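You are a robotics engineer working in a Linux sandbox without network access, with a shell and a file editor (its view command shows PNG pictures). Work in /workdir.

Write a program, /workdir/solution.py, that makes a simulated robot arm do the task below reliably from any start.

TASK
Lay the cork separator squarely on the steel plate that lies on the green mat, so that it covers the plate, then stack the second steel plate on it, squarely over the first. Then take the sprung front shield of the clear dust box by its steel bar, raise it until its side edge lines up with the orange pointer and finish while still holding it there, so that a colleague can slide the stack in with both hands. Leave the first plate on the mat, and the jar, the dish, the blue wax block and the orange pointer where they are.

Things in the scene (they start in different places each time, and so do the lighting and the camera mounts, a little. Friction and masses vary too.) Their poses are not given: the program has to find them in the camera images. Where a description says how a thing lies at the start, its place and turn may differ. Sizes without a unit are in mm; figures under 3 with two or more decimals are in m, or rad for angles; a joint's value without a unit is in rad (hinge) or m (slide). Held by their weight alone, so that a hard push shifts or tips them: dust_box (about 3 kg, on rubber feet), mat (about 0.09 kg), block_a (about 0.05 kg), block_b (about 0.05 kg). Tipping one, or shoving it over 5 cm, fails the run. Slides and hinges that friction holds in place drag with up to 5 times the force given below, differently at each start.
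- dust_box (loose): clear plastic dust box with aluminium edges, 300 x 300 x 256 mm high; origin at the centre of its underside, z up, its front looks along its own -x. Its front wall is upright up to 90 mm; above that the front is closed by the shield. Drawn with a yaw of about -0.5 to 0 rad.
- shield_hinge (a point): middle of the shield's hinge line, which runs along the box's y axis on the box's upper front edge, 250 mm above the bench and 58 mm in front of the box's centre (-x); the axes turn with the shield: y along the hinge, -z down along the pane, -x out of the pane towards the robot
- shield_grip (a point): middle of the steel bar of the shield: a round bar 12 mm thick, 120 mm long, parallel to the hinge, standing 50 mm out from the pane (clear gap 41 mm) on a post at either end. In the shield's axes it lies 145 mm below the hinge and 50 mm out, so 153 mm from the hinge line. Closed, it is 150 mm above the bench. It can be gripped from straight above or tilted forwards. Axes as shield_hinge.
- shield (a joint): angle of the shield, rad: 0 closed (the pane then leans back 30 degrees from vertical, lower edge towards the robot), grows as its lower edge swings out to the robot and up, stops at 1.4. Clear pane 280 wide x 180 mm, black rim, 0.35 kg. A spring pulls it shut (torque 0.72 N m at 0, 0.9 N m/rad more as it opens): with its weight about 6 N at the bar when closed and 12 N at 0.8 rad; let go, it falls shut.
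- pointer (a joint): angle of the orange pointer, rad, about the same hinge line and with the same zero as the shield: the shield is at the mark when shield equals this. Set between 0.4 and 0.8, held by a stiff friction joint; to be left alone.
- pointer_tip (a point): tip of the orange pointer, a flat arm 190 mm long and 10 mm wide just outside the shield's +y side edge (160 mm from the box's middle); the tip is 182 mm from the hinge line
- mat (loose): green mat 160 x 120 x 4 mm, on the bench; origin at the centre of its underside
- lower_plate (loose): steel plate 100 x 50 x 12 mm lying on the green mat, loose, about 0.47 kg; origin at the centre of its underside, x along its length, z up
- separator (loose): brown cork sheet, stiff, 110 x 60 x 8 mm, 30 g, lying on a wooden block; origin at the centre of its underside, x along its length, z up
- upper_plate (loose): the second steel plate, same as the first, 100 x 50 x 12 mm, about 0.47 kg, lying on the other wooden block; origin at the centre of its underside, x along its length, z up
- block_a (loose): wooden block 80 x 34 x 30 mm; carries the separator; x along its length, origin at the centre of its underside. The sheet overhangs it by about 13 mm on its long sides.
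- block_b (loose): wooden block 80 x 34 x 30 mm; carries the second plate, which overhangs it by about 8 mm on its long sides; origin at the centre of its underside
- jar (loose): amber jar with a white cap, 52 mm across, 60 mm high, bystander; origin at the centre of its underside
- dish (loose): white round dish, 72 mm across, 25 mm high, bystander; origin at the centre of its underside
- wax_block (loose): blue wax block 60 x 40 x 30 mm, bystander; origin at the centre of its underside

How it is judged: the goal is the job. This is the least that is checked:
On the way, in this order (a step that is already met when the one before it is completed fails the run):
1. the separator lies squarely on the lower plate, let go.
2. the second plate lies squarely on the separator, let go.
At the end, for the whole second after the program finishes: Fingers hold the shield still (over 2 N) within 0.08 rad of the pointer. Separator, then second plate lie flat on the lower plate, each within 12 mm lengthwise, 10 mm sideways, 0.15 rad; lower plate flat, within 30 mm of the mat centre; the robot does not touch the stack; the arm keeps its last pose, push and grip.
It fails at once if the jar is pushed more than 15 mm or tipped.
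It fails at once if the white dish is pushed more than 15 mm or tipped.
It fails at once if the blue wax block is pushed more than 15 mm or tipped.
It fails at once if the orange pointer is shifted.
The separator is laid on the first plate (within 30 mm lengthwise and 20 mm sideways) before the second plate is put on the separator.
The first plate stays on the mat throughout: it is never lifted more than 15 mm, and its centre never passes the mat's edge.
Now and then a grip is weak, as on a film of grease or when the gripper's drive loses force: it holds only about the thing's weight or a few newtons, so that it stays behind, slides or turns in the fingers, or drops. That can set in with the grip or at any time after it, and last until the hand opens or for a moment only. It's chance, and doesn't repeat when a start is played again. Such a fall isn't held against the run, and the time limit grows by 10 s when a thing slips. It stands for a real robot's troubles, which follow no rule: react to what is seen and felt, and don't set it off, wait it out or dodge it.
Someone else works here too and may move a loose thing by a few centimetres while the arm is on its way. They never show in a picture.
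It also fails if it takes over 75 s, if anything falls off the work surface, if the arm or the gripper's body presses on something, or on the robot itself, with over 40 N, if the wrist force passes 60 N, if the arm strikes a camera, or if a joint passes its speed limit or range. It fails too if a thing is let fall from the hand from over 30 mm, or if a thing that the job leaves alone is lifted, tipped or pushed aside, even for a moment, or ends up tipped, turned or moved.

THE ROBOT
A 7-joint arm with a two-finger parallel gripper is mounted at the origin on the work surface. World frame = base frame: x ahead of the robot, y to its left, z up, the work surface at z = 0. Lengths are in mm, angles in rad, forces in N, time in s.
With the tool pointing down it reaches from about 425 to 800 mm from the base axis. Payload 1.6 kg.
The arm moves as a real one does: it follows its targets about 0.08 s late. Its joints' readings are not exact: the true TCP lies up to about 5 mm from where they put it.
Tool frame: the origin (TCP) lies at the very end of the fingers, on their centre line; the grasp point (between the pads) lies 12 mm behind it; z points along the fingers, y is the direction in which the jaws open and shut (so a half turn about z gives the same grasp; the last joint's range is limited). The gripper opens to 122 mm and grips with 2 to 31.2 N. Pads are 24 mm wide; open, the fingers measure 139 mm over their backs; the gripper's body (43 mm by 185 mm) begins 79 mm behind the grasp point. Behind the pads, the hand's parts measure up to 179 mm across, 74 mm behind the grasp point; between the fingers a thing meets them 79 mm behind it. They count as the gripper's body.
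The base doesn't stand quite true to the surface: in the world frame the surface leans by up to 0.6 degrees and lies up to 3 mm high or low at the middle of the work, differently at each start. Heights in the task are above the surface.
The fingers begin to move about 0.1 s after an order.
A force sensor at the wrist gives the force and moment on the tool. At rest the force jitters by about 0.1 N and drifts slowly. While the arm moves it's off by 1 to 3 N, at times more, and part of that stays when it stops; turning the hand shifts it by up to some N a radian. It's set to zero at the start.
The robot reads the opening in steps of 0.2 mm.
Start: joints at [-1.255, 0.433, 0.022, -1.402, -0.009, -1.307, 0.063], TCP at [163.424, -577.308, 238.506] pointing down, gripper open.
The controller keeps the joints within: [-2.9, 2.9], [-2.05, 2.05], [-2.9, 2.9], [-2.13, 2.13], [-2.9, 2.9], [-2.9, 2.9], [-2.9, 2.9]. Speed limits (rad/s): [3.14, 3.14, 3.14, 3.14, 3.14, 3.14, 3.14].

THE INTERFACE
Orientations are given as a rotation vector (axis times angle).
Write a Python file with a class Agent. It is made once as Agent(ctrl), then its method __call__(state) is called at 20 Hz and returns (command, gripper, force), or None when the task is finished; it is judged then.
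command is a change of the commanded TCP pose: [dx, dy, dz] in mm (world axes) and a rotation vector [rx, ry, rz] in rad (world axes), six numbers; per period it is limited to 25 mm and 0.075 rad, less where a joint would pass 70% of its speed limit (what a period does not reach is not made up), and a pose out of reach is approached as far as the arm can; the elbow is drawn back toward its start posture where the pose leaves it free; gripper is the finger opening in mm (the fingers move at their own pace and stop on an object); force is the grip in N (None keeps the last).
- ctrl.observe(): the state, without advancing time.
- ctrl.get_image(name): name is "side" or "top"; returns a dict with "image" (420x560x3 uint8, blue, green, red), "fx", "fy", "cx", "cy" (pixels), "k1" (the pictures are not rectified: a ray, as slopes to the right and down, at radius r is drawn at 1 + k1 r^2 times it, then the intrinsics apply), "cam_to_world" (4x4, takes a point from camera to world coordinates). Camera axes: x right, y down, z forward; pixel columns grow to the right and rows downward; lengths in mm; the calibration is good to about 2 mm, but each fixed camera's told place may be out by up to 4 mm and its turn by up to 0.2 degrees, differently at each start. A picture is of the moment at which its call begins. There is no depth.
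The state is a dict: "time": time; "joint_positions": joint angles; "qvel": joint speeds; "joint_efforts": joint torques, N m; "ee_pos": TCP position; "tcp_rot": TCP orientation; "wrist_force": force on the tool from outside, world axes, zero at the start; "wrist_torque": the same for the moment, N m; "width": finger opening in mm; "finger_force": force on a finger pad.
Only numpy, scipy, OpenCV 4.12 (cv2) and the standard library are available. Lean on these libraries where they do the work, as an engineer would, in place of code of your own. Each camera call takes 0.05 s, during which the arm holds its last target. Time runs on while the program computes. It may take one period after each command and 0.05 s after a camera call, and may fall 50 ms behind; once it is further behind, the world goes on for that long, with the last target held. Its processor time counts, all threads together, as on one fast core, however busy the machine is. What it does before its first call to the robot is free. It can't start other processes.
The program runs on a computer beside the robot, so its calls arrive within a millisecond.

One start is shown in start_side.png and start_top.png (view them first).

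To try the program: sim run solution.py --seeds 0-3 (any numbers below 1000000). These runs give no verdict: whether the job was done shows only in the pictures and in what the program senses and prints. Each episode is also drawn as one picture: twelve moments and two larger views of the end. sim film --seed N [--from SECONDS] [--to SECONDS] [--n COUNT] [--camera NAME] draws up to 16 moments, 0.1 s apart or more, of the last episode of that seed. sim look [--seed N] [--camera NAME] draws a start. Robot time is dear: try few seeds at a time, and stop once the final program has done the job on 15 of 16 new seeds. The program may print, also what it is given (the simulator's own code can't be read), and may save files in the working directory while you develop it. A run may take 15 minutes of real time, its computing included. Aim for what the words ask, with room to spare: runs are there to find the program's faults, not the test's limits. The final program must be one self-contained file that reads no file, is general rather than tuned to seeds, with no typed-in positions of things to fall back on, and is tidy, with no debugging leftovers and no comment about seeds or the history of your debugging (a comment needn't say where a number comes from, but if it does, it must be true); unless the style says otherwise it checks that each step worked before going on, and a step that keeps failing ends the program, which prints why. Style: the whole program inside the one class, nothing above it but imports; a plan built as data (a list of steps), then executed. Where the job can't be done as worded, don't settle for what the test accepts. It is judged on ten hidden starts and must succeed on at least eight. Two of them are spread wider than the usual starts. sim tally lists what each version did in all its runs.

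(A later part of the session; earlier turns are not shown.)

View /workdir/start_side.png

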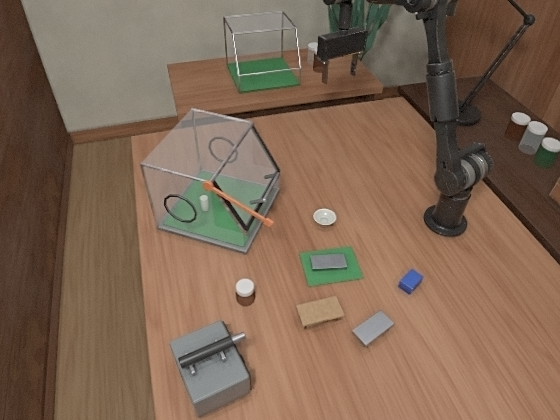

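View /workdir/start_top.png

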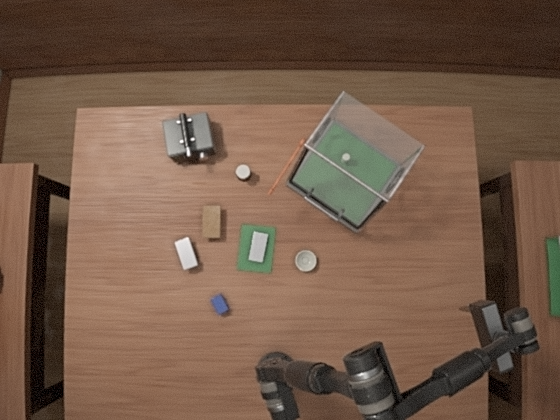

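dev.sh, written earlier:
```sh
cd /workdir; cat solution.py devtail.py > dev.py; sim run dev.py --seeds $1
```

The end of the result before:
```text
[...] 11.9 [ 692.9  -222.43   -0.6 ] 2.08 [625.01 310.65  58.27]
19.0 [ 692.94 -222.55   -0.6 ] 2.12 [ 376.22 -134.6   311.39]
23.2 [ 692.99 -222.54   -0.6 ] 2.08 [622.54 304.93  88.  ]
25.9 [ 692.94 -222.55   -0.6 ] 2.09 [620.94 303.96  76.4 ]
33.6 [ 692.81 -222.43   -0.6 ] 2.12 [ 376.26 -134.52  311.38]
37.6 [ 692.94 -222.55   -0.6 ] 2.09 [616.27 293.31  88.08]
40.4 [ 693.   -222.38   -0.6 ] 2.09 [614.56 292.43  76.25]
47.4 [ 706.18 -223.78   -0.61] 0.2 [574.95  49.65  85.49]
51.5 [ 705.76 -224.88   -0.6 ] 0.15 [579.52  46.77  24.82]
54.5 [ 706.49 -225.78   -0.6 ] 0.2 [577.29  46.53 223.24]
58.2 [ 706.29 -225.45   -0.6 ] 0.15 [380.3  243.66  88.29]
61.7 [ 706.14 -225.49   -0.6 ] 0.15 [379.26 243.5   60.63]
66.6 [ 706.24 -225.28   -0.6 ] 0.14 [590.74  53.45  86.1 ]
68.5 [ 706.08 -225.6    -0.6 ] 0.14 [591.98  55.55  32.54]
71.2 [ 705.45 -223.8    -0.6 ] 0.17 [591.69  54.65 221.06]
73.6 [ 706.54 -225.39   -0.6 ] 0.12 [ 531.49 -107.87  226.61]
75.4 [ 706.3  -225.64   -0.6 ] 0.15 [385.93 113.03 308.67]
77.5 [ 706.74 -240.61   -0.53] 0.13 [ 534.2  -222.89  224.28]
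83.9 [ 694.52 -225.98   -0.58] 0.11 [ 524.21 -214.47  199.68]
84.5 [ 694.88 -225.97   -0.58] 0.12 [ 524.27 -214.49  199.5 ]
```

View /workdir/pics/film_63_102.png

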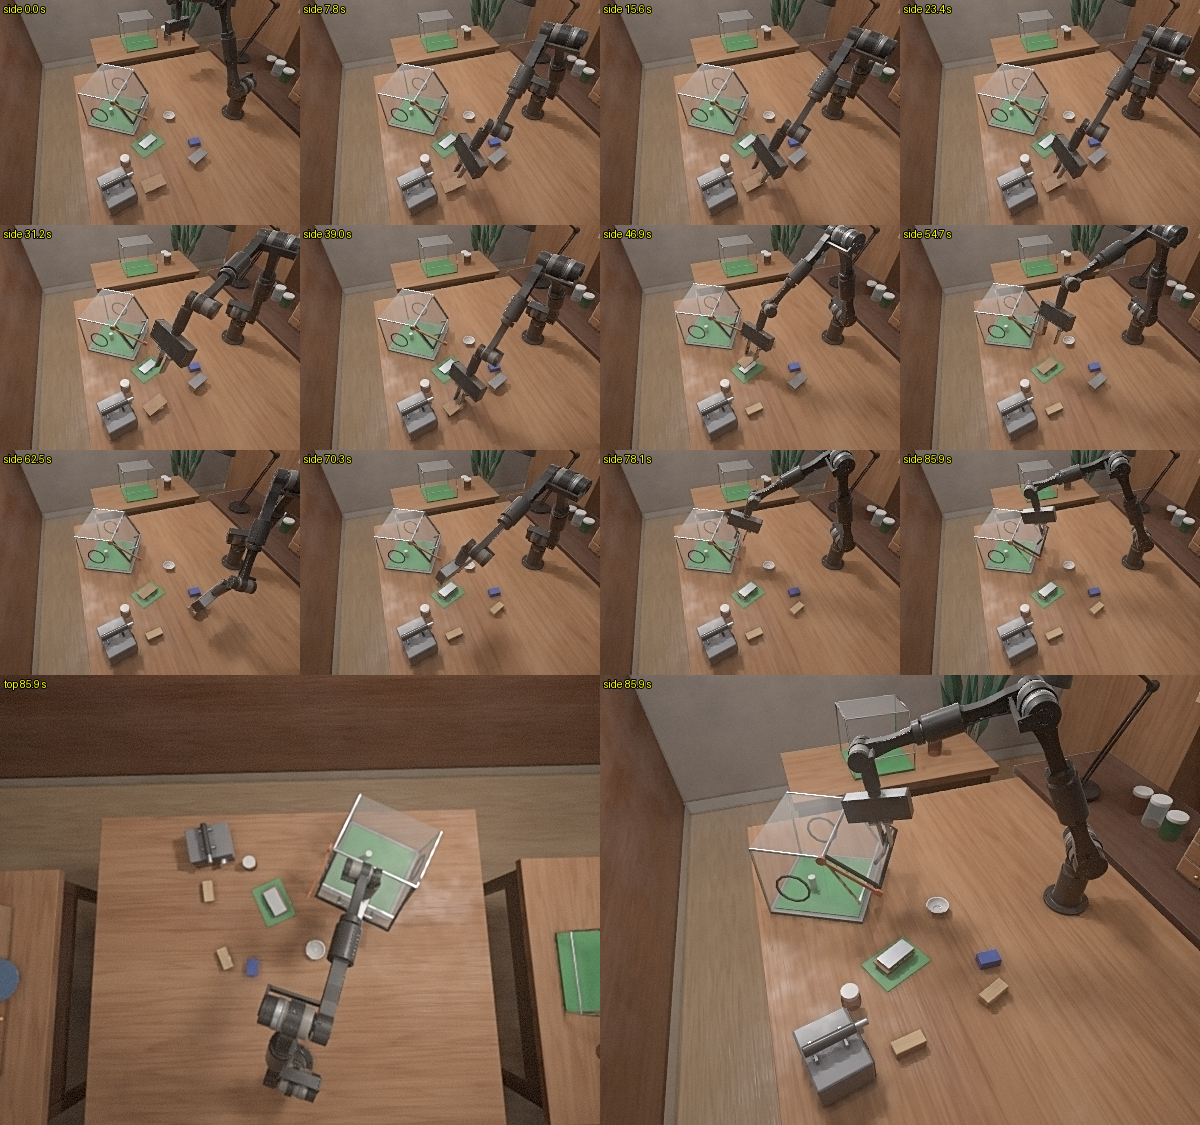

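```bash
cd /workdir; sim film --seed 102 --from 43.2 --to 47.7 --n 16 --camera top;  python3 tr.py 592_64 43.2 47.6 2; python3 tr.py 592_64 14 14.7
```

```text
picture: /workdir/pics/part_2_102.png
43.25 [607.8 288.8  40.6] [ -1.4  -0.3 -10.1] F [ 0.4 -0.4  3. ] M -0.00 0.03 -0.01 w 56.6/0 ff 31.0
43.35 [604.5 286.9  41.8] [ -4.7  -2.3 -20.5] F [-0.3 -1.1 -0. ] M -0.13 0.29 -0.01 w 56.6/0 ff 31.0
43.45 [605.6 287.6  53.7] [ -3.6  -1.6 -20.1] F [ 0.5 -0.5  1.3] M -0.09 0.23 -0.02 w 56.6/0 ff 31.0
43.55 [607.8 288.8  69.2] [ -1.5  -0.4 -12.6] F [ 0.2 -0.3  1.4] M -0.10 0.21 -0.00 w 56.6/0 ff 31.0
43.65 [608.6 289.3  80.5] [-0.6  0.1 -4.4] F [-0.1 -0.4  1.8] M -0.08 0.24 0.01 w 56.6/0 ff 31.0
43.75 [608.9 289.5  85.6] [-0.4  0.3  0.6] F [ 0.2 -0.8  1.6] M -0.09 0.21 -0.01 w 56.6/0 ff 31.0
43.85 [608.5 289.3  85.9] [-0.8  1.6  0.9] F [ 0.3 -1.   1.1] M -0.11 0.24 0.00 w 56.6/0 ff 31.0
43.95 [608.5 289.3  86.2] [-1.1  6.7  1.2] F [-0.  -0.8  0.7] M -0.07 0.24 0.02 w 56.6/0 ff 31.0
44.05 [611.  285.9  88.4] [ 0.9 12.9  3.4] F [ 0.1 -0.2  1.4] M -0.05 0.19 -0.00 w 56.6/0 ff 31.0
44.15 [611.3 276.8  88.5] [ 0.8 18.6  3.5] F [-0.2 -0.5  1.1] M -0.09 0.22 0.02 w 56.6/0 ff 31.0
44.25 [611.1 262.7  87.7] [ 0.6 23.9  2.7] F [-0.1 -0.7  1.5] M -0.08 0.23 0.00 w 56.6/0 ff 31.0
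44.35 [611.5 243.6  87.8] [ 1.8 28.2  2.8] F [-0.2 -0.3  1.5] M -0.09 0.23 0.01 w 56.6/0 ff 31.0
44.45 [611.1 220.6  87.9] [ 3.3 30.9  2.9] F [ 1.  -1.1  0.9] M -0.09 0.21 -0.00 w 56.6/0 ff 31.0
44.55 [609.6 194.6  88.1] [ 5.  31.7  3.1] F [0.1 0.  0.2] M -0.10 0.23 0.00 w 56.6/0 ff 31.0
44.65 [606.8 167.4  88.2] [ 6.5 30.7  3.2] F [ 0.4 -0.4  1.5] M -0.13 0.23 0.00 w 56.6/0 ff 31.0
44.75 [599.9 154.4  88.2] [ 4.7 42.   3.2] F [-5.2 16.2  1.6] M 1.11 0.58 0.72 w 56.6/0 ff 31.0
44.85 [591.2 139.5  86.6] [ 1.4 48.3  1.6] F [-5.9 16.5 -0.2] M 1.21 0.75 0.87 w 56.6/0 ff 31.0
44.95 [588.4 113.2  87.2] [ 3.6 39.   2.2] F [-2.5  8.5 -0.4] M 0.70 0.50 0.52 w 56.6/0 ff 31.0
45.05 [585.1  88.3  87.4] [ 4.4 26.7  2.4] F [-1.7  5.8  0.2] M 0.46 0.38 0.39 w 56.6/0 ff 31.0
45.15 [581.   74.6  87.6] [ 3.1 21.2  2.6] F [-1.1  7.7  0.2] M 0.59 0.38 0.50 w 56.6/0 ff 31.0
45.25 [577.8  67.4  87.7] [ 1.4 18.1  2.7] F [-1.8  9.3  0.5] M 0.68 0.39 0.55 w 56.6/0 ff 31.0
45.35 [576.   62.6  87.7] [ 0.  14.5  2.7] F [-1.5  8.8  0.9] M 0.66 0.39 0.53 w 56.6/0 ff 31.0
45.45 [575.4  61.3  87.7] [-0.5 13.3  2.7] F [-1.4  7.6  0.6] M 0.56 0.39 0.47 w 56.6/0 ff 31.0
45.55 [575.4  61.5  87.8] [-0.5 13.5  2.8] F [-1.5  7.2  1. ] M 0.51 0.36 0.43 w 56.6/0 ff 31.0
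45.65 [575.2  61.4  87.8] [-0.7 13.4  2.8] F [-1.2  7.8  1.1] M 0.55 0.34 0.50 w 56.6/0 ff 31.0
45.75 [575.   61.3  87.8] [-0.9 13.3  2.8] F [-0.4  7.9  0.7] M 0.60 0.32 0.57 w 56.6/0 ff 31.0
45.85 [574.8  61.1  87.7] [-1.1 13.1  2.7] F [-0.1  8.9  0.6] M 0.65 0.26 0.63 w 56.6/0 ff 31.0
45.95 [574.4  59.7  87.8] [-1.6 11.7  2.8] F [-0.5 10.1  2.1] M 0.67 0.27 0.64 w 56.6/0 ff 31.0
46.05 [574.   56.4  87.7] [-1.9  8.4  2.7] F [-1.7 10.2  1.9] M 0.63 0.26 0.62 w 56.6/0 ff 31.0
46.15 [573.8  53.8  87.6] [-2.2  5.8  2.6] F [-1.7  9.5  2.3] M 0.59 0.26 0.56 w 56.6/0 ff 31.0
46.25 [573.9  53.5  87.7] [-2.1  5.5  2.7] F [-0.8  9.4  1. ] M 0.66 0.26 0.62 w 56.6/0 ff 31.0
46.35 [573.8  53.5  87.8] [-2.1  5.5  2.8] F [-0.1  9.4  0.3] M 0.72 0.28 0.65 w 56.6/0 ff 31.0
46.45 [573.8  53.5  87.9] [-2.2  5.5  2.9] F [-0.5  9.3  0.6] M 0.72 0.29 0.65 w 56.6/0 ff 31.0
46.55 [573.8  52.9  88.1] [-2.2  4.9  3.1] F [-1.1  9.4  1.3] M 0.70 0.35 0.55 w 56.6/0 ff 31.0
46.65 [574.1  52.1  87.9] [-1.9  4.1  2.9] F [-3.3 10.6  3. ] M 0.66 0.35 0.51 w 56.6/0 ff 31.0
46.75 [574.3  52.   87.3] [-1.6  4.   2.3] F [-2.8 11.   2.6] M 0.71 0.38 0.55 w 56.6/0 ff 31.0
46.85 [574.5  52.   87.3] [-1.5  4.   2.3] F [-2.7 11.2  2.4] M 0.71 0.35 0.55 w 56.6/0 ff 31.0
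46.95 [574.5  52.   87.3] [-1.5  4.   2.3] F [-2.6 11.1  2.6] M 0.71 0.37 0.55 w 56.6/0 ff 31.0
47.05 [574.5  52.   87.3] [-1.5  4.   2.3] F [-2.7 10.9  2.6] M 0.71 0.38 0.55 w 56.6/0 ff 31.0
47.15 [574.5  52.   87.2] [-1.4  4.   2.2] F [-2.9 11.4  2.7] M 0.73 0.38 0.55 w 56.6/0 ff 31.0
47.25 [574.6  51.8  86.5] [-1.3  3.8  1.5] F [-3.  11.9  2.6] M 0.77 0.41 0.57 w 56.6/0 ff 31.0
47.35 [574.8  50.9  85.7] [-1.1  2.9  0.7] F [-3.  11.8  2.5] M 0.75 0.39 0.53 w 56.6/0 ff 31.0
47.55 [575.1  48.1  85.4] [-0.8  0.1  1.3] F [-3.  10.1  2.3] M 0.63 0.38 0.46 w 56.6/0 ff 31.0
14.04 [619.4 307.   40. ] [-1.   0.   0.8] F [ 0.2 -0.7  1.4] M -0.07 0.21 0.00 w 66.8/0 ff 0.0
14.09 [619.4 307.   40. ] [-1.  -0.   0.8] F [ 0.1 -0.5  1.4] M -0.03 0.22 0.01 w 58.5/0 ff 31.1
14.14 [619.3 307.   39.9] [-1.1 -0.   0.8] F [ 0.2 -0.6  1.8] M -0.03 0.20 0.01 w 57.9/0 ff 31.0
14.19 [619.3 306.9  39.9] [-1.1 -0.1  0.6] F [ 0.2 -0.6  1.7] M -0.03 0.18 0.01 w 57.7/0 ff 31.0
14.24 [619.3 306.9  39.9] [-1.1 -0.1 -0.3] F [ 0.3 -0.5  1.9] M -0.03 0.17 0.00 w 57.6/0 ff 31.0
14.29 [619.2 306.8  39.9] [-1.2 -0.2 -2.4] F [ 0.1 -0.5  2.3] M -0.02 0.17 0.00 w 57.6/0 ff 23.2
14.34 [618.9 306.7  39.9] [-1.5 -0.3 -5.9] F [ 0.3 -0.5  1.6] M -0.01 0.18 0.00 w 58.5/0 ff 4.1
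14.39 [618.  306.1  39.5] [ -2.4  -0.9 -11. ] F [-0.  -0.9  1.3] M -0.04 0.21 -0.00 w 59.6/0 ff 0.9
14.44 [617.2 305.4  39.4] [ -3.2  -1.6 -16.6] F [ 0.6 -0.8  0.8] M -0.03 0.22 0.01 w 59.9/0 ff 0.7
14.49 [616.6 304.9  41.7] [ -3.8  -2.1 -20.4] F [ 0.1 -0.9  0.5] M -0.05 0.26 0.01 w 59.8/0 ff 0.6
14.54 [617.  304.9  47.2] [ -3.3  -2.1 -14.9] F [-0.  -0.7  0.3] M -0.05 0.26 -0.01 w 53.7/69 ff 0.0
14.59 [618.6 305.4  54.7] [-1.8 -1.6 -7.4] F [ 0.  -0.7  1.4] M -0.04 0.23 0.01 w 34.2/69 ff 0.0
14.64 [620.6 306.6  60.5] [ 0.2 -0.4 -1.6] F [ 0.6 -0.3  2.7] M -0.03 0.15 -0.01 w 14.9/69 ff 0.0
14.69 [620.6 307.1  61.9] [ 0.2  0.1 -0.2] F [ 0.5 -0.2  1.9] M -0.02 0.19 -0.01 w 19.2/69 ff 0.0
```

```bash
cd /workdir; cat > t5.py <<'E'
from rp import *
from util import load
T=[]
for d in load()[:12]:
    class C:
        def get_image(s,n): return d[n][0]
    A=Agent(C()); A.state=d['st']; A.wait=lambda t:iter(()); list(A.survey()); V=A.look()
    H=0;occ=True
    for z in range(20,240,10):
        P=A.grid((680,250),z,320,4)
        for v in V: occ=occ&(A.sample(v,'grey',P)*A.sample(v,'clear',P)>.5)
        H=H+occ*10
    T.append(np.uint8(H+10)); print(np.percentile(H[H>40]+10,[30,50,70,90,99]))
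cv2.imwrite('/tmp/o.png',cv2.resize(cv2.applyColorMap(np.vstack([np.hstack(T[:6]),np.hstack(T[6:])]),2),None,fx=2,fy=2))
E
python3 t5.py
```

View /tmp/o.png

```text
[110. 140. 170. 230. 230.]
[100. 130. 170. 220. 230.]
[100. 120. 170. 220. 230.]
[100. 130. 170. 230. 230.]
[100. 120. 170. 220. 230.]
[100. 150. 220. 230. 230.]
[100. 130. 170. 220. 230.]
[ 97. 130. 170. 230. 230.]
[100. 130. 170. 220. 230.]
[110. 140. 180. 230. 230.]
[100. 120. 170. 220. 230.]
[ 90. 120. 160. 220. 230.]
```

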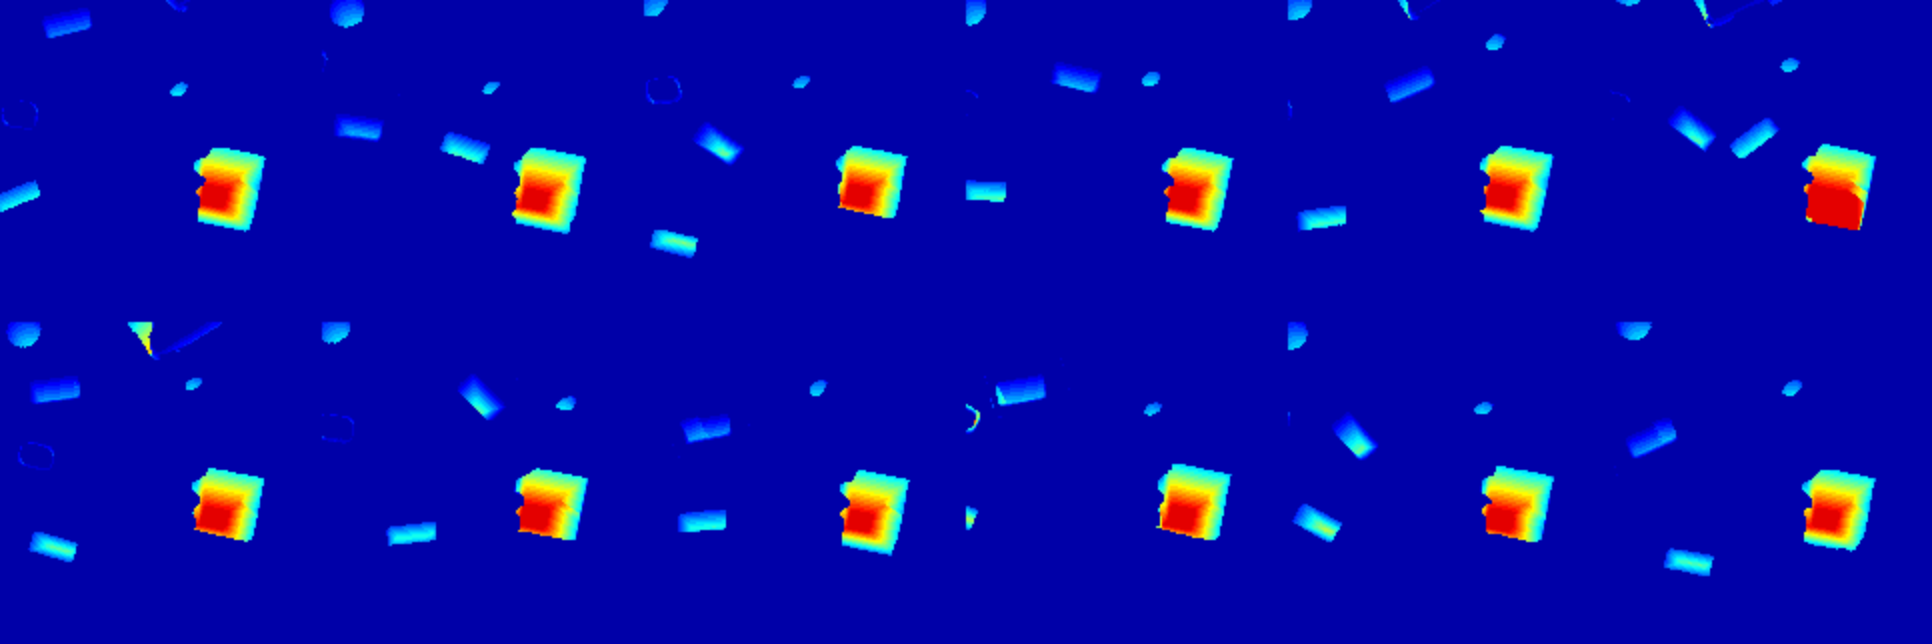

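```bash
cd /workdir; python3 -c "
from util import *
d=load()[3]
cv2.imwrite('/tmp/o.png',np.vstack([np.hstack([ortho(d[n][0],z,660,940,240,520,.8) for z in (90,110,130,150)]) for n in ('top','side')]))"
python3 - <<'E'
from ed import *
block("    def clearance(","    def reach_margin",'''    def clearance(self, poses):
        """The least gap between the hand, at these tool poses, and the tall things; negative if they overlap."""
        points, radii = self.tall[:, :3] - self.hand_shift, self.tall[:, 3]
        span = self.held[1] if self.held else 60
        centres, halves = np.array(self.HAND + [((0, 0, -43), (12, span / 2 + 22, 43))]).transpose(1, 0, 2)
        least = np.inf
        for pos, rot in poses:
            outside = np.abs(((points - pos) @ rot.as_matrix())[:, None] - centres) - halves
            gaps = (np.linalg.norm(np.maximum(outside, 0), axis=-1) + np.minimum(outside.max(axis=-1), 0)).min(axis=1)
            if self.held:
                gaps = np.minimum(gaps, np.maximum(np.hypot(*(points - pos).T[:2]) - 75, np.abs(points - pos)[:, 2] - 12))
            least = min(least, (gaps - radii).min())
        return least

''')
block("    def travel(","    def set_down",'''    def travel(self, pos, rot):
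        """Goes to a tool pose by the simplest route that keeps clear of the tall things."""
        start, goal = (self.pos, self.rot), (pos, rot)
        detours = self.turn(self.poses["box"]).apply([[-30, 80, 0], [-80, 80, 0], [-100, 20, 0], [20, 100, 0]])

        def up(pose):
            return np.r_[pose[0][:2], self.HIGH], pose[1]

        def gap(route):
            legs = zip([start] + route, route + [goal])
            way = min(self.clearance(self.between(a, b, np.linspace(0, 1, 25))) for a, b in legs)
            return min([way] + [30 + self.reach_margin(*pose) for pose in route])

        ins, outs = ([(pose[0] + detour, pose[1]) for detour in detours] for pose in (goal, start))
        routes = ([[], [up(goal)], [up(start)]] + [[pose] for pose in ins + outs] + [[up(start), up(goal)]]
                  + [[pose, up(pose), up(goal)] for pose in outs] + [[up(start), up(pose), pose] for pose in ins])
        wanted = min(32, self.clearance([start, goal]) - 1)
        route = next((route for route in routes if gap(route) >= wanted), None)
        for pose in (max(routes, key=gap) if route is None else route) + [goal]:
            yield from self.move(*pose)
            if np.linalg.norm(self.pos - self.state["ee_pos"]) > 13:
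                yield from self.settle(4)

    def withdrawn(self, pos, rot, height):
        """A tool pose drawn back along the fingers to this height."""
        axis = rot.apply([0, 0, 1.0])
        return pos + axis * (height - pos[2]) / axis[2], rot

''')
rep('''limit=25):
        """A smooth move that fails when the hand meets more than `limit` newtons."""''','''limit=10):
        """A smooth move that fails when the wrist force suddenly changes by `limit` newtons."""''')
rep('''        before = np.array(self.state["wrist_force"])
        for pose in self.between((self.pos, self.rot), (pos, rot), self.ease(seconds)):
            yield from self.send(*pose)
            if np.linalg.norm(self.state["wrist_force"] - before) > limit:''','''        forces = [np.array(self.state["wrist_force"])] * 10
        for pose in self.between((self.pos, self.rot), (pos, rot), self.ease(seconds)):
            yield from self.send(*pose)
            forces.append(np.array(self.state["wrist_force"]))
            if np.linalg.norm(forces[-1] - forces[-10]) > limit:''')
rep("self.move(self.pos + distance * direction)","self.move(self.pos + distance * direction, limit=np.inf)")
rep("self.move(np.r_[self.pos[:2], self.HOVER], limit=np.inf)","self.move(*self.withdrawn(self.pos, self.rot, self.HOVER), limit=np.inf)")
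rep('''        pos, rot = self.tool_pose(self.flat_pose(pose, pose[2], pose[3]), grasp)
        return np.r_[pos[:2], height], rot''','''        return self.withdrawn(*self.tool_pose(self.flat_pose(pose, pose[2], pose[3]), grasp), height)''')
rep("self.travel(np.r_[self.pos[:2], 220], self.rot)","self.travel(*self.withdrawn(self.pos, self.rot, 220))")
rep("        yield from self.move(*self.hover_pose(pose, self.grasp))","        yield from self.move(*self.hover_pose(pose, self.grasp), limit=25)")
rep("        yield from self.move(*self.hover_pose(goal, self.grasp))","        yield from self.move(*self.hover_pose(goal, self.grasp), limit=25)")
block("        def merit(option):","    def footprint",'''        def shortfall(grasp):
            ends = [self.tool_pose(end, (*grasp, 8)) for end in (pose, goal)]
            gap = self.clearance(ends + [self.withdrawn(*end, height) for end in ends for height in (60, self.HOVER)])
            reach = min(self.reach_margin(*end) for end in ends)
            pos, rot = ends[0]
            beside = np.abs(rot.inv().apply((obstacles - pos - self.hand_shift) * [1, 1, 0])[:, :2])
            edge = (length if grasp[2] else width) / 2
            room = np.max(np.abs(beside - [0, edge + 13]) - [12, 10], axis=1).min(initial=np.inf)
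            return max(22 - gap, -3 * reach, 5 * (4 - room), 0)

        def awkwardness(grasp):
            return 0.1 * abs(grasp[0]) + 12 * abs(grasp[1]) + (length - 96 if grasp[2] else 0)

        quarter = np.copysign(np.pi / 2, np.arctan2(pose[1], pose[0]) - (pose[3] + goal[3]) / 2)
        far = 24 if name == "separator" else 14
        options = [(shift, lean / 10, spin) for lean in range(-6, 7)
                   for shift, spin in ((0, 0), (far / 2, 0), (-far / 2, 0), (far, 0), (-far, 0), (0, quarter))]
        best, least = None, np.inf
        for grasp in sorted(options, key=awkwardness):
            if awkwardness(grasp) >= least:
                break
            cost = awkwardness(grasp) + shortfall(grasp)
            if cost < least:
                best, least = grasp, cost
        return best

''')
rep('''        yield from self.touch(down, top + (thickness - 2) * down)
''','''        depth = thickness - 2
        if name == "separator" and pose[2] > self.BLOCK[2]:  # it overhangs whatever it is laid on
            depth = thickness + 10 * abs(np.sin(grasp[1]))
        yield from self.touch(down, top + depth * down)
''')
rep('''        self.poses["box"], self.pointer = box, angle
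''','''        self.poses["box"], self.pointer = box, angle
        self.tall = np.vstack([self.box_points(), self.bulky])
''')
rep("    def bar_pose(",'''    def box_points(self):
        """Balls (x, y, z, radius) that cover the pointer, the bar, and the front and top of the box."""
        box = self.poses["box"]
        pointer = self.on_shield(box, self.pointer, np.linspace([0, 160, 5], [0, 160, -185], 20))
        bar = self.on_shield(box, 0, self.BAR + np.linspace([0, -60, 0], [0, 60, 0], 7))
        profile = np.vstack([np.linspace(a, b, 8) for a, b in (
            ((-150, 0, 10), (-150, 0, 90)), ((-150, 0, 90), self.HINGE), (self.HINGE, (150, 0, 250)))])
        shell = box[:3] + self.turn(box).apply(np.vstack([profile + [0, y, 0] for y in range(-150, 151, 30)]))
        return np.vstack([np.c_[points, np.full(len(points), radius)]
                          for points, radius in ((pointer, 10), (bar, 6), (shell, 4))])

    def bar_pose(''')
rep("    def solid(self, name):",'''    def find_bulky(self, views):
        """Balls (x, y, z, radius) round large grey things, such as instruments, that both cameras see."""
        standing, balls = np.uint8(1), []
        for z in (40, 70, 100, 130):
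            points = self.grid(self.poses["mat"], z, 600, 8)
            for view in views:
                standing = standing & (self.sample(view, "grey", points) * self.sample(view, "clear", points) > 0.5)
            standing = cv2.morphologyEx(standing, cv2.MORPH_OPEN, np.ones((7, 7), np.uint8))
            balls.append(points[::2, ::2][standing[::2, ::2] > 0])
        balls = np.vstack(balls)
        return np.c_[balls, np.full(len(balls), 15)]

    def solid(self, name):''')
rep("        self.measure_box(views)\n\n","        self.bulky = self.find_bulky(views)\n        self.measure_box(views)\n\n")
rep("        self.blocks = []\n","        self.blocks = []\n        self.bulky = self.tall = None  # balls round the large strange things; the same with the dust box\n")
save()
E
cat > t6.py <<'E'
from rp import *
from util import load
import time
D=[{n:d[n][0] for n in('top','side')}|{'st':d['st']} for d in load()]
A,V,d=next(replay('592_64')); D.append(d|{'st':A.state})
for i,d in enumerate(D):
    class C:
        def get_image(s,n): return d[n]
    A=Agent(C()); A.state=d['st']; A.wait=lambda t:iter(()); list(A.survey()); out=[]
    A.pos=np.array(A.state['ee_pos']); A.rot=Rotation.from_rotvec(A.state['tcp_rot'])
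    legs=[]
    def mv(p,r,**k):
        legs.append(A.clearance(A.between((A.pos,A.rot),(p,r),np.linspace(0,1,60)))); A.pos,A.rot=p,r; A.state=dict(A.state,ee_pos=p); return iter(())
    A.move=mv
    def tv(p):
        legs.clear(); t=time.time(); list(A.travel(*p)); out.append('%d:%.0f'%(len(legs),min(legs))+('(%.1fs)'%(time.time()-t) if time.time()-t>.15 else ''))
    for n in ('separator','upper_plate'):
        p=A.facing(A.poses[n],A.goal(n)[3]); t=time.time(); g=A.choose_grasp(n,p,np.empty((0,3))); t=time.time()-t
        out.append('%s %.2fs'%(np.array(g),t)); g=(*g,8); tv(A.hover_pose(p,g)); A.held=(n,110 if g[2] else 60); tv(A.hover_pose(A.goal(n),g)); A.held=None
        out.append('[%.0f]'%A.clearance([A.tool_pose(A.goal(n),g)])); tv(A.withdrawn(A.pos,A.rot,220))
    tv(A.bar_pose(0,90)); print(i,len(A.bulky),A.bulky[:,:2].min(0) if len(A.bulky) else '',*out)
E
python3 t6.py
```

View /tmp/o.png

```text
0 817 [ 545.24 -513.92] [0. 0. 0.] 0.00s 2:56 1:73 [83] 1:86 [0. 0. 0.] 0.00s 1:132 1:73 [83] 1:86 1:66
1 468 [ 494.15 -431.52] [0. 0. 0.] 0.00s 3:60 1:127 [200] 1:201 [0. 0. 0.] 0.00s 1:85 1:21 [200] 1:201 2:66
2 542 [ 580.1  -401.72] [0. 0. 0.] 0.00s 2:80 1:146 [185] 1:199 [0. 0. 0.] 0.00s 1:226 1:161 [187] 1:199 1:54
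3 322 [ 549.85 -503.39] [ 0.  -0.1  0. ] 0.00s 2:62 1:33 [33] 1:33 [-7.  0.  0.] 0.00s 1:82 1:25 [25] 1:25 1:51
4 717 [ 463.76 -483.55] [ 0.  -0.5  0. ] 0.05s 3:49(0.2s) 1:34 [24] 1:50 [0.   0.   1.57] 0.04s 1:125 1:34 [61] 1:66 2:46
5 514 [ 650.39 -442.81] [0. 0. 0.] 0.00s 3:56 1:75 [80] 1:81 [0. 0. 0.] 0.00s 1:44 1:31 [80] 1:81 2:62
6 810 [ 546.82 -432.68] [ 0.  -0.1  0. ] 0.00s 4:29(0.3s) 1:29 [114] 1:117 [0. 0. 0.] 0.00s 1:102 1:76 [96] 1:99 1:66
7 396 [ 609.53 -529.39] [0. 0. 0.] 0.00s 3:59 1:79 [139] 1:134 [0. 0. 0.] 0.00s 1:122 1:49 [137] 1:134 2:32
8 313 [ 754.31 -449.08] [0. 0. 0.] 0.00s 3:46 1:34 [199] 1:199 [0. 0. 0.] 0.00s 1:231 1:180 [199] 1:199 2:56
9 318 [ 471.9  -555.32] [0. 0. 0.] 0.00s 3:49 1:52 [82] 1:81 [0. 0. 0.] 0.00s 1:125 1:81 [81] 1:81 2:43
10 235 [757.78 228.64] [0. 0. 0.] 0.00s 2:33 1:99 [183] 1:183 [0. 0. 0.] 0.00s 1:228 1:183 [183] 1:183 1:43
11 660 [ 570.45 -426.02] [0. 0. 0.] 0.00s 2:53 1:50 [252] 1:256 [0. 0. 0.] 0.00s 1:195 1:158 [252] 1:256 1:66
12 767 [ 484.12 -493.57] [12.   0.1  0. ] 0.05s 3:55(0.2s) 2:18(0.8s) [19] 1:21 [0.   0.   1.57] 0.04s 1:47 1:32 [24] 1:32 1:66
13 576 [ 507.83 -521.31] [0. 0. 0.] 0.00s 3:57(0.2s) 1:60 [97] 1:99 [0. 0. 0.] 0.00s 1:85 1:55 [97] 1:99 1:66
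14 294 [ 751.46 -553.18] [0. 0. 0.] 0.00s 2:49 1:65 [67] 1:65 [0. 0. 0.] 0.00s 1:106 1:65 [65] 1:65 2:37
15 237 [ 684.65 -325.04] [0. 0. 0.] 0.00s 3:57 1:76 [142] 1:144 [0. 0. 0.] 0.00s 1:173 1:111 [142] 1:144 1:66
16 230 [761.52 222.94] [0. 0. 0.] 0.00s 2:48 1:63 [60] 1:63 [0. 0. 0.] 0.00s 1:83 1:63 [62] 1:63 1:47
17 686 [ 454.73 -547.17] [0. 0. 0.] 0.00s 2:33 1:40 [85] 1:87 [0. 0. 0.] 0.00s 1:144 1:87 [85] 1:87 2:64
18 218 [766.26 238.26] [0. 0. 0.] 0.00s 3:56 1:30 [27] 1:30 [0. 0. 0.] 0.00s 1:90 1:30 [27] 1:30 1:49
19 754 [ 479.75 -502.65] [0. 0. 0.] 0.00s 3:58(0.2s) 1:34 [70] 1:71 [0. 0. 0.] 0.00s 1:74 1:51 [70] 1:71 1:66
20 620 [ 510.19 -619.07] [0. 0. 0.] 0.00s 2:76 1:52 [52] 1:52 [0. 0. 0.] 0.00s 1:82 1:52 [52] 1:52 1:65
21 204 [762.4  238.95] [0. 0. 0.] 0.00s 3:57 2:27 [25] 1:28 [0. 0. 0.] 0.00s 1:46 1:28 [25] 1:28 1:51
22 256 [ 639.27 -539.51] [0. 0. 0.] 0.00s 3:62 1:31 [31] 1:31 [0. 0. 0.] 0.00s 1:81 1:31 [31] 1:31 2:56
23 230 [750.93 226.87] [0. 0. 0.] 0.00s 2:53 1:72 [97] 1:117 [0. 0. 0.] 0.00s 1:89 2:31 [101] 1:117 2:37
24 239 [760.84 232.25] [-12.   -0.3   0. ] 0.05s 3:53 2:18 [14] 1:18 [0.   0.3  1.57] 0.05s 1:37 1:28 [27] 1:28 2:53
```

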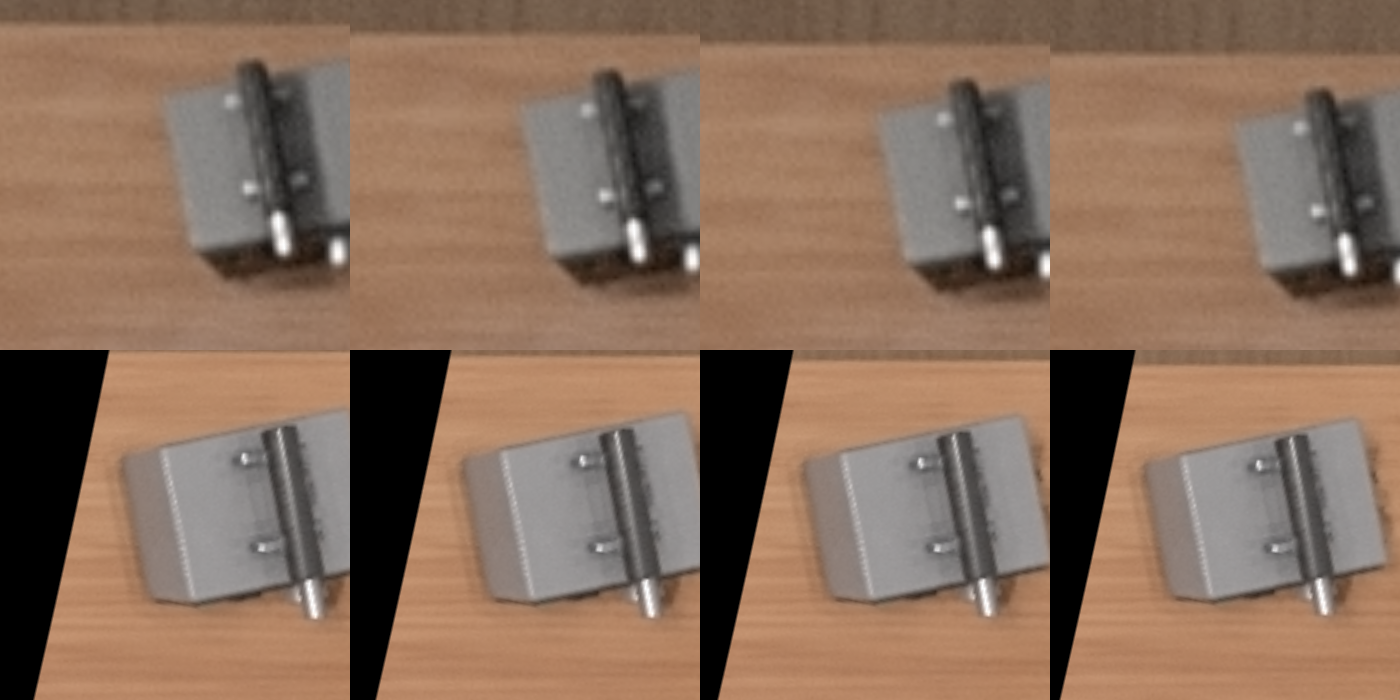

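```bash
cd /workdir; python3 - <<'E'
from ed import *
rep("        self.bulky = self.find_bulky(views)\n","")
rep("        self.bulky = self.tall = None  # balls round the large strange things; the same with the dust box\n","        self.tall = None  # balls (x, y, z, radius) round all that the hand's body could strike\n")
rep("np.vstack([self.box_points(), self.bulky])","np.vstack([self.box_points(), self.find_bulky(views)])")
rep("        balls = np.vstack(balls)\n","        balls = np.vstack(balls)\n        balls = balls[np.linalg.norm(balls[:, :2] - self.poses[\"box\"][:2], axis=1) > 300]\n")
rep("round large grey things, such as instruments, that both cameras see.","round large grey things besides the box, carved from both views.")
save()
E
sed -i 's/print(i,len.*/print(i,len(A.tall),*out)/' t6.py; cat >> t6.py <<'E'
p=A.facing(A.poses['separator'],A.goal('separator')[3]); G=A.goal('separator')
for sp in (0,1.57):
 for l in np.arange(-.6,.61,.1):
  print(sp,round(l,1),[(round(A.clearance([A.tool_pose(G,(s,l,sp,8))])),round(A.clearance([A.hover_pose(G,(s,l,sp,8))])),round(A.reach_margin(*A.tool_pose(G,(s,l,sp,8))))) for s in (-24,-12,0)])
print(A.turn(G).inv().apply(A.tall[:20:3,:3]-G[:3]))
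E
python3 t6.py
```

```text
0 551 [0. 0. 0.] 0.00s 2:56 1:73 [83] 1:86 [0. 0. 0.] 0.00s 1:132 1:73 [83] 1:86 1:66
1 557 [0. 0. 0.] 0.00s 3:60 1:127 [200] 1:201 [0. 0. 0.] 0.00s 1:85 1:21 [200] 1:201 2:66
2 520 [0. 0. 0.] 0.00s 2:80 1:146 [185] 1:199 [0. 0. 0.] 0.00s 1:226 1:161 [187] 1:199 1:54
3 531 [ 0.  -0.1  0. ] 0.00s 2:62 1:33 [33] 1:33 [-7.  0.  0.] 0.00s 1:82 1:25 [25] 1:25 1:51
4 555 [ 0.  -0.5  0. ] 0.03s 3:49 1:34 [24] 1:50 [0.   0.   1.57] 0.02s 1:125 1:34 [61] 1:66 2:46
5 567 [0. 0. 0.] 0.00s 3:56 1:75 [80] 1:81 [0. 0. 0.] 0.00s 1:44 1:31 [80] 1:81 2:62
6 523 [ 0.  -0.1  0. ] 0.00s 4:29(0.2s) 1:29 [114] 1:117 [0. 0. 0.] 0.00s 1:102 1:76 [96] 1:99 1:66
7 515 [0. 0. 0.] 0.00s 3:59 1:79 [139] 1:134 [0. 0. 0.] 0.00s 1:122 1:49 [137] 1:134 2:32
8 544 [0. 0. 0.] 0.00s 3:46 1:34 [199] 1:199 [0. 0. 0.] 0.00s 1:231 1:180 [199] 1:199 2:56
9 547 [0. 0. 0.] 0.00s 3:49 1:52 [82] 1:81 [0. 0. 0.] 0.00s 1:125 1:81 [81] 1:81 2:43
10 526 [0. 0. 0.] 0.00s 2:33 1:99 [183] 1:183 [0. 0. 0.] 0.00s 1:228 1:183 [183] 1:183 1:43
11 543 [0. 0. 0.] 0.00s 2:53 1:50 [252] 1:256 [0. 0. 0.] 0.00s 1:195 1:158 [252] 1:256 1:66
12 529 [12.   0.1  0. ] 0.03s 3:55 2:18(0.4s) [19] 1:21 [0.   0.   1.57] 0.02s 1:47 1:32 [24] 1:32 1:66
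13 542 [0. 0. 0.] 0.00s 3:57 1:60 [97] 1:99 [0. 0. 0.] 0.00s 1:85 1:55 [97] 1:99 1:66
14 543 [0. 0. 0.] 0.00s 2:49 1:65 [67] 1:65 [0. 0. 0.] 0.00s 1:106 1:65 [65] 1:65 2:37
15 516 [0. 0. 0.] 0.00s 3:57 1:76 [142] 1:144 [0. 0. 0.] 0.00s 1:173 1:111 [142] 1:144 1:66
16 521 [0. 0. 0.] 0.00s 2:48 1:63 [60] 1:63 [0. 0. 0.] 0.00s 1:83 1:63 [62] 1:63 1:47
17 551 [0. 0. 0.] 0.00s 2:33 1:40 [85] 1:87 [0. 0. 0.] 0.00s 1:144 1:87 [85] 1:87 2:64
18 509 [0. 0. 0.] 0.00s 3:56 1:30 [27] 1:30 [0. 0. 0.] 0.00s 1:90 1:30 [27] 1:30 1:49
19 527 [0. 0. 0.] 0.00s 3:58 1:34 [70] 1:71 [0. 0. 0.] 0.00s 1:74 1:51 [70] 1:71 1:66
20 543 [0. 0. 0.] 0.00s 2:76 1:52 [52] 1:52 [0. 0. 0.] 0.00s 1:82 1:52 [52] 1:52 1:65
21 495 [0. 0. 0.] 0.00s 3:57 2:27 [25] 1:28 [0. 0. 0.] 0.00s 1:46 1:28 [25] 1:28 1:51
22 523 [0. 0. 0.] 0.00s 3:62 1:31 [31] 1:31 [0. 0. 0.] 0.00s 1:81 1:31 [31] 1:31 2:56
23 521 [0. 0. 0.] 0.00s 2:53 1:72 [97] 1:117 [0. 0. 0.] 0.00s 1:89 2:31 [101] 1:117 2:37
24 530 [-12.   -0.3   0. ] 0.06s 3:53 2:18 [14] 1:18 [0.   0.3  1.57] 0.05s 1:37 1:28 [27] 1:28 2:53
0 -0.6 [(19, 31, -23), (14, 27, -13), (14, 22, -3)]
0 -0.5 [(14, 26, 1), (14, 22, 12), (14, 18, 22)]
0 -0.4 [(14, 23, 27), (14, 19, 38), (14, 17, 48)]
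0 -0.3 [(14, 21, 54), (14, 18, 65), (11, 11, 75)]
0 -0.2 [(14, 19, 82), (6, 7, 92), (-5, -5, 103)]
0 -0.1 [(1, 3, 109), (-9, -9, 120), (-12, -20, 131)]
0 -0.0 [(-11, -13, 137), (-11, -21, 147), (-11, -28, 158)]
0 0.1 [(-11, -25, 164), (-12, -29, 175), (-11, -31, 186)]
0 0.2 [(-13, -31, 191), (-10, -30, 202), (-2, -22, 214)]
0 0.3 [(-8, -24, 218), (1, -16, 210), (5, -8, 199)]
0 0.4 [(-1, -11, 196), (4, -1, 185), (5, 9, 173)]
0 0.5 [(-1, 7, 172), (5, 18, 160), (5, 28, 149)]
0 0.6 [(-1, 27, 149), (5, 34, 137), (6, 36, 126)]
1.57 -0.6 [(-4, -12, 215), (-4, -12, 214), (-4, -12, 205)]
1.57 -0.5 [(9, -23, 202), (0, -23, 211), (-9, -23, 218)]
1.57 -0.4 [(-1, -31, 188), (-10, -31, 198), (-17, -31, 208)]
1.57 -0.3 [(-9, -31, 175), (-15, -31, 185), (-22, -31, 195)]
1.57 -0.2 [(-13, -29, 162), (-17, -29, 172), (-23, -29, 182)]
1.57 -0.1 [(-12, -25, 149), (-18, -25, 159), (-18, -25, 170)]
1.57 -0.0 [(-11, -16, 137), (-11, -16, 147), (-11, -16, 158)]
1.57 0.1 [(-2, 0, 126), (-2, 0, 137), (-2, 0, 148)]
1.57 0.2 [(15, 16, 116), (15, 16, 127), (15, 16, 138)]
1.57 0.3 [(31, 31, 107), (31, 31, 118), (31, 31, 129)]
1.57 0.4 [(45, 47, 99), (45, 47, 110), (45, 47, 122)]
1.57 0.5 [(58, 63, 92), (58, 63, 104), (58, 63, 116)]
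1.57 0.6 [(71, 80, 87), (71, 80, 99), (71, 80, 111)]
[[  79.03 -170.87  227.86]
 [  65.75 -146.4   216.7 ]
 [  52.47 -121.92  205.55]
 [  39.19  -97.44  194.4 ]
 [  25.91  -72.96  183.24]
 [  12.63  -48.48  172.09]
 [  -0.65  -24.    160.93]]
```

```bash
cd /workdir; sh dev.sh 102,5,11 "" | grep -v " 0.1 find"
```

```text
seed 102: ran (56.0 s, 1.55 s of it while the program computed)
  peaks (forces smoothed over 0.04 s; joint_speed as a share of its limit): {'wrist_N': 9.93, 'joint_speed': 0.28}
  printed:
    0.0 >> survey hs [0. 0. 0.]
    0.1 >> pick separator hs [0. 0. 0.]
         grasp (-12.0, -0.3, 0)
    FAULT None
         8.0 refine separator [641.2  311.97  38.     0.13   0.     0.  ] d [-0.22 -0.42  0.  ] score 1.17 seen 0.80
         grasp (-12.0, -0.3, 0)
         12.5 refine separator [635.29 309.81  38.     0.18   0.     0.  ] d [-6.34 -1.81  0.05] score 1.14 seen 0.60
    15.6 >> lay separator hs [ 0.    0.   -3.37]
         18.3 refine lower_plate [590.    54.97  16.     0.5    0.     0.  ] d [-0.32 -0.25  0.02] score 1.34 seen 0.78
         21.0 find separator [593.09  55.43  24.     0.48] d [ 2.64 -1.26  0.  ] score 1.07 seen 0.55
    22.1 >> check separator hs [ 0.    0.   -3.37]
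         23.1 find separator [593.3   55.37  24.     0.49] d [ 2.8  -1.41  0.01] score 1.07 seen 1.00
         23.1 find lower_plate [627.93  46.45  16.     0.47] d [ 29.48 -25.22  -0.  ] score 0.03 seen 0.33
    23.1 >> pick plate hs [ 0.    0.   -3.37]
         grasp (0, 0.3, np.float64(1.5707963267948966))
         25.6 refine upper_plate [378.17 242.76  42.     0.39   0.     0.  ] d [-0.3  -0.02  0.  ] score 1.09 seen 0.78
         grasp (0, 0.3, np.float64(1.5707963267948966))
         28.9 refine upper_plate [375.76 241.75  42.     0.42   0.     0.  ] d [-2.91 -0.04  0.03] score 0.99 seen 0.39
    31.9 >> lay plate hs [ 0.    0.   -1.54]
         33.8 refine separator [593.08  55.04  24.     0.5    0.     0.  ] d [-0.35 -0.19  0.01] score 1.18 seen 0.80
         36.4 find upper_plate [593.87  58.15  36.     0.48] d [4.58 0.8  0.  ] score 1.36 seen 0.50
         38.5 find upper_plate [581.91  52.44  36.     0.48] d [-8.66  1.21  0.  ] score 1.30 seen 0.50
         40.8 find upper_plate [607.52  64.52  36.     0.48] d [19.63  0.2   0.  ] score 1.22 seen 0.50
    41.9 >> check plate hs [-0.92  1.79 -1.54]
         42.9 find upper_plate [593.61  57.48  36.     0.48] d [4.04 0.32 0.  ] score 1.35 seen 1.00
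    42.9 >> grip bar hs [-0.92  1.79 -1.54]
         box [ 693.46 -222.49    0.     -0.59] 2.05 [ 692.94 -222.55    0.     -0.6 ]
    49.5 >> raise shield hs [-0.22  1.31 -1.27]
         shield 0.645 c 0.60 ptr 0.666 cmd 0.666 F [ -1.75  -0.02 -10.81] [-0.22  1.31 -1.27]
         shield 0.640 c 0.56 ptr 0.666 cmd 0.666 F [ -1.93  -0.29 -10.66] [-0.22  1.31 -1.27]
         shield 0.670 c 0.63 ptr 0.666 cmd 0.679 F [ -1.91  -1.88 -11.51] [-0.22  1.31 -1.27]
         shield 0.660 c 0.62 ptr 0.666 cmd 0.679 F [ -2.2   -1.72 -11.28] [-0.22  1.31 -1.27]
    The stack is built and the shield is held at the pointer.
    log 592_64
seed 5: ran (77.43 s, 2.28 s of it while the program computed)
  peaks (forces smoothed over 0.04 s; joint_speed as a share of its limit): {'wrist_N': 9.66, 'joint_speed': 0.42}
  printed:
    0.0 >> survey hs [0. 0. 0.]
    0.1 >> pick separator hs [0. 0. 0.]
         grasp (0, -0.5, 0)
    FAULT None
         8.2 refine separator [588.92 386.4   38.     0.05   0.     0.  ] d [-0.2  -0.08 -0.01] score 1.49 seen 0.75
         grasp (0, -0.5, 0)
         11.9 refine separator [588.54 385.26  38.     0.09   0.     0.  ] d [-0.64 -1.21  0.03] score 1.57 seen 0.60
    14.9 >> lay separator hs [ 0.    0.   -5.44]
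         16.7 refine lower_plate [602.46  96.17  16.    -0.41   0.     0.  ] d [-0.69 -0.56 -0.  ] score 1.35 seen 0.56
         19.2 find separator [604.78  95.05  24.    -0.41] d [ 1.88 -0.65 -0.  ] score 1.19 seen 0.50
    20.4 >> check separator hs [ 0.    0.   -5.44]
         21.4 find separator [604.49  94.17  24.    -0.39] d [ 1.96 -1.58  0.02] score 1.14 seen 1.00
         21.4 find lower_plate [591.32 114.4   16.    -0.42] d [-18.17  11.74  -0.01] score 0.00 seen 0.00
    21.4 >> pick plate hs [ 0.    0.   -5.44]
         grasp (0, 0.0, np.float64(1.5707963267948966))
         24.2 refine upper_plate [429.52 366.57  42.    -0.15   0.     0.  ] d [-0.28 -0.28 -0.01] score 1.35 seen 1.00
         grasp (0, 0.0, np.float64(1.5707963267948966))
         27.4 refine upper_plate [430.58 366.12  42.    -0.14   0.     0.  ] d [ 0.84 -0.58  0.  ] score 1.30 seen 0.89
    29.9 s, pick plate: the upper_plate slipped out of the fingers
    30.8 >> pick plate hs [ 0.   0.  -5.5]
         33.3 refine upper_plate [415.48 363.68  43.74  -0.16  -0.07   0.06] d [0.19 0.05 0.01] score 1.30 seen 1.00
         33.3 find separator [604.5   94.11  24.    -0.39] d [ 2.   -1.63  0.02] score 1.15 seen 1.00
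         grasp (0, 0.0, np.float64(1.5707963267948966))
         36.5 refine upper_plate [414.68 363.69  44.26  -0.17   0.     0.  ] d [-0.61 -0.07 -0.  ] score 1.39 seen 0.94
         grasp (0, 0.0, np.float64(1.5707963267948966))
         39.5 refine upper_plate [417.92 363.27  44.26  -0.18   0.     0.  ] d [ 2.66  0.07 -0.01] score 1.28 seen 0.94
    42.8 >> lay plate hs [ 0.   0.  -5.5]
         44.8 refine separator [604.8   95.68  24.    -0.4    0.     0.  ] d [-0.33  1.56 -0.01] score 1.29 seen 0.50
         46.9 find upper_plate [613.81  93.2   36.    -0.41] d [10.91  1.24 -0.  ] score 1.47 seen 0.39
         49.2 find upper_plate [601.54  96.99  36.    -0.41] d [-1.87 -0.17 -0.  ] score 1.61 seen 0.28
    50.3 >> check plate hs [ 0.49  1.14 -5.5 ]
         51.3 find upper_plate [590.29 103.34  36.    -0.42] d [-14.71   1.18  -0.01] score 1.08 seen 1.00
    51.3 s, check plate: the upper_plate does not lie squarely
    51.3 >> pick plate hs [ 0.49  1.14 -5.5 ]
         53.2 refine upper_plate [590.47 103.66  36.84  -0.42   0.03   0.05] d [-0.07  0.29 -0.01] score 1.07 seen 1.00
         grasp (0, 0.0, np.float64(1.5707963267948966))
         56.4 refine upper_plate [590.6  103.57  37.02  -0.42   0.     0.  ] d [ 0.09  0.25 -0.02] score 1.13 seen 0.94
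         grasp (0, 0.0, np.float64(1.5707963267948966))
         59.3 refine upper_plate [589.97 103.54  37.02  -0.41   0.     0.  ] d [-0.47 -0.02 -0.01] score 1.20 seen 0.94
    62.7 >> lay plate hs [ 0.49  1.14 -5.5 ]
         63.1 refine separator [604.82  95.02  24.    -0.4    0.     0.  ] d [-0.06  0.96 -0.01] score 1.29 seen 0.50
         65.0 find upper_plate [601.48  96.1   36.    -0.41] d [-1.56 -1.   -0.  ] score 1.60 seen 0.28
    66.1 >> check plate hs [ 0.49  1.14 -5.5 ]
         67.0 find upper_plate [606.86  95.35  36.    -0.41] d [3.67 0.45 0.  ] score 0.90 seen 1.00
    67.0 >> grip bar hs [ 0.49  1.14 -5.5 ]
         box [ 645.95 -238.1     0.     -0.6 ] 2.42 [ 645.95 -238.1     0.     -0.6 ]
    log 615_84
    72.8 >> raise shield hs [ 0.19  1.35 -5.62]
    log 615_84
         shield 0.380 c 0.71 ptr 0.414 cmd 0.414 F [ 7.16 -3.05 -6.25] [-2.46  3.18 -6.95]
         shield 0.390 c 0.68 ptr 0.414 cmd 0.430 F [ 6.72 -2.76 -6.79] [-3.31  3.77 -7.26]
    The stack is built and the shield is held at the pointer.
    log 615_84
seed 11: ran (47.23 s, 1.77 s of it while the program computed)
  peaks (forces smoothed over 0.04 s; joint_speed as a share of its limit): {'wrist_N': 9.4, 'joint_speed': 0.39}
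  printed:
    0.0 >> survey hs [0. 0. 0.]
    0.1 >> pick separator hs [0. 0. 0.]
         grasp (12.0, 0.1, 0)
    FAULT None
         7.3 refine separator [557.2  238.82  38.     0.15   0.     0.  ] d [-0.19  0.88 -0.02] score 1.18 seen 0.70
         grasp (12.0, 0.1, 0)
         11.2 refine separator [552.66 237.24  38.     0.15   0.     0.  ] d [-4.94  0.07 -0.02] score 0.97 seen 0.65
    14.2 >> lay separator hs [0.   0.   0.72]
         17.2 refine lower_plate [516.69   7.59  16.     0.71   0.     0.  ] d [-0.5  -0.22  0.02] score 1.31 seen 0.44
         19.2 find separator [517.27  11.79  24.     0.7 ] d [ 2.63  2.62 -0.  ] score 1.02 seen 0.70
    20.3 >> check separator hs [0.   0.   0.72]
         21.2 find separator [517.39  11.87  24.     0.7 ] d [2.77 2.61 0.  ] score 0.90 seen 1.00
         21.2 find lower_plate [528.94  32.09  16.     0.63] d [24.61 10.7  -0.07] score 0.00 seen 0.00
    21.2 >> pick plate hs [0.   0.   0.72]
         grasp (0, 0.0, np.float64(1.5707963267948966))
         23.0 refine upper_plate [607.17 372.48  42.     0.13   0.     0.  ] d [-0.28 -0.27  0.01] score 1.47 seen 1.00
         grasp (0, 0.0, np.float64(1.5707963267948966))
         26.7 refine upper_plate [605.44 371.17  42.     0.13   0.     0.  ] d [-2.16 -1.35 -0.  ] score 1.38 seen 0.89
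    29.6 >> lay plate hs [ 0.    0.   -0.02]
         31.7 refine separator [518.04  11.46  24.     0.71   0.     0.  ] d [ 0.23 -0.73  0.01] score 0.90 seen 0.65
         31.7 find separator [517.61  11.73  24.     0.71] d [ 0.08 -0.25  0.01] score 0.91 seen 0.65
         33.6 find upper_plate [511.92   7.9   36.     0.7 ] d [-3.97  3.08 -0.  ] score 1.48 seen 0.28
    34.7 >> check plate hs [ 0.    0.   -0.02]
         35.7 find upper_plate [513.2    8.4   36.     0.72] d [-2.66  2.63  0.02] score 1.25 seen 1.00
    35.7 >> grip bar hs [ 0.    0.   -0.02]
         box [ 661.49 -245.49    0.     -0.73] 1.95 [ 660.42 -245.62    0.     -0.73]
    41.9 >> raise shield hs [-1.12  1.01 -0.49]
         shield 0.425 c 0.47 ptr 0.454 cmd 0.454 F [ 6.5 -3.7 -8.4] [-2.54  2.29 -1.35]
         shield 0.445 c 0.45 ptr 0.454 cmd 0.469 F [  3.19  -3.16 -10.03] [-2.84  2.57 -1.46]
         shield 0.445 c 0.44 ptr 0.454 cmd 0.469 F [ -0.1   -2.11 -10.59] [-2.84  2.57 -1.46]
    The stack is built and the shield is held at the pointer.
    log 507_-5
seed 5 drawn, picture: /workdir/pics/film_66_5.png
seed 11 drawn, picture: /workdir/pics/film_66_11.png
seed 102 drawn, picture: /workdir/pics/film_66_102.png
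3 run
```

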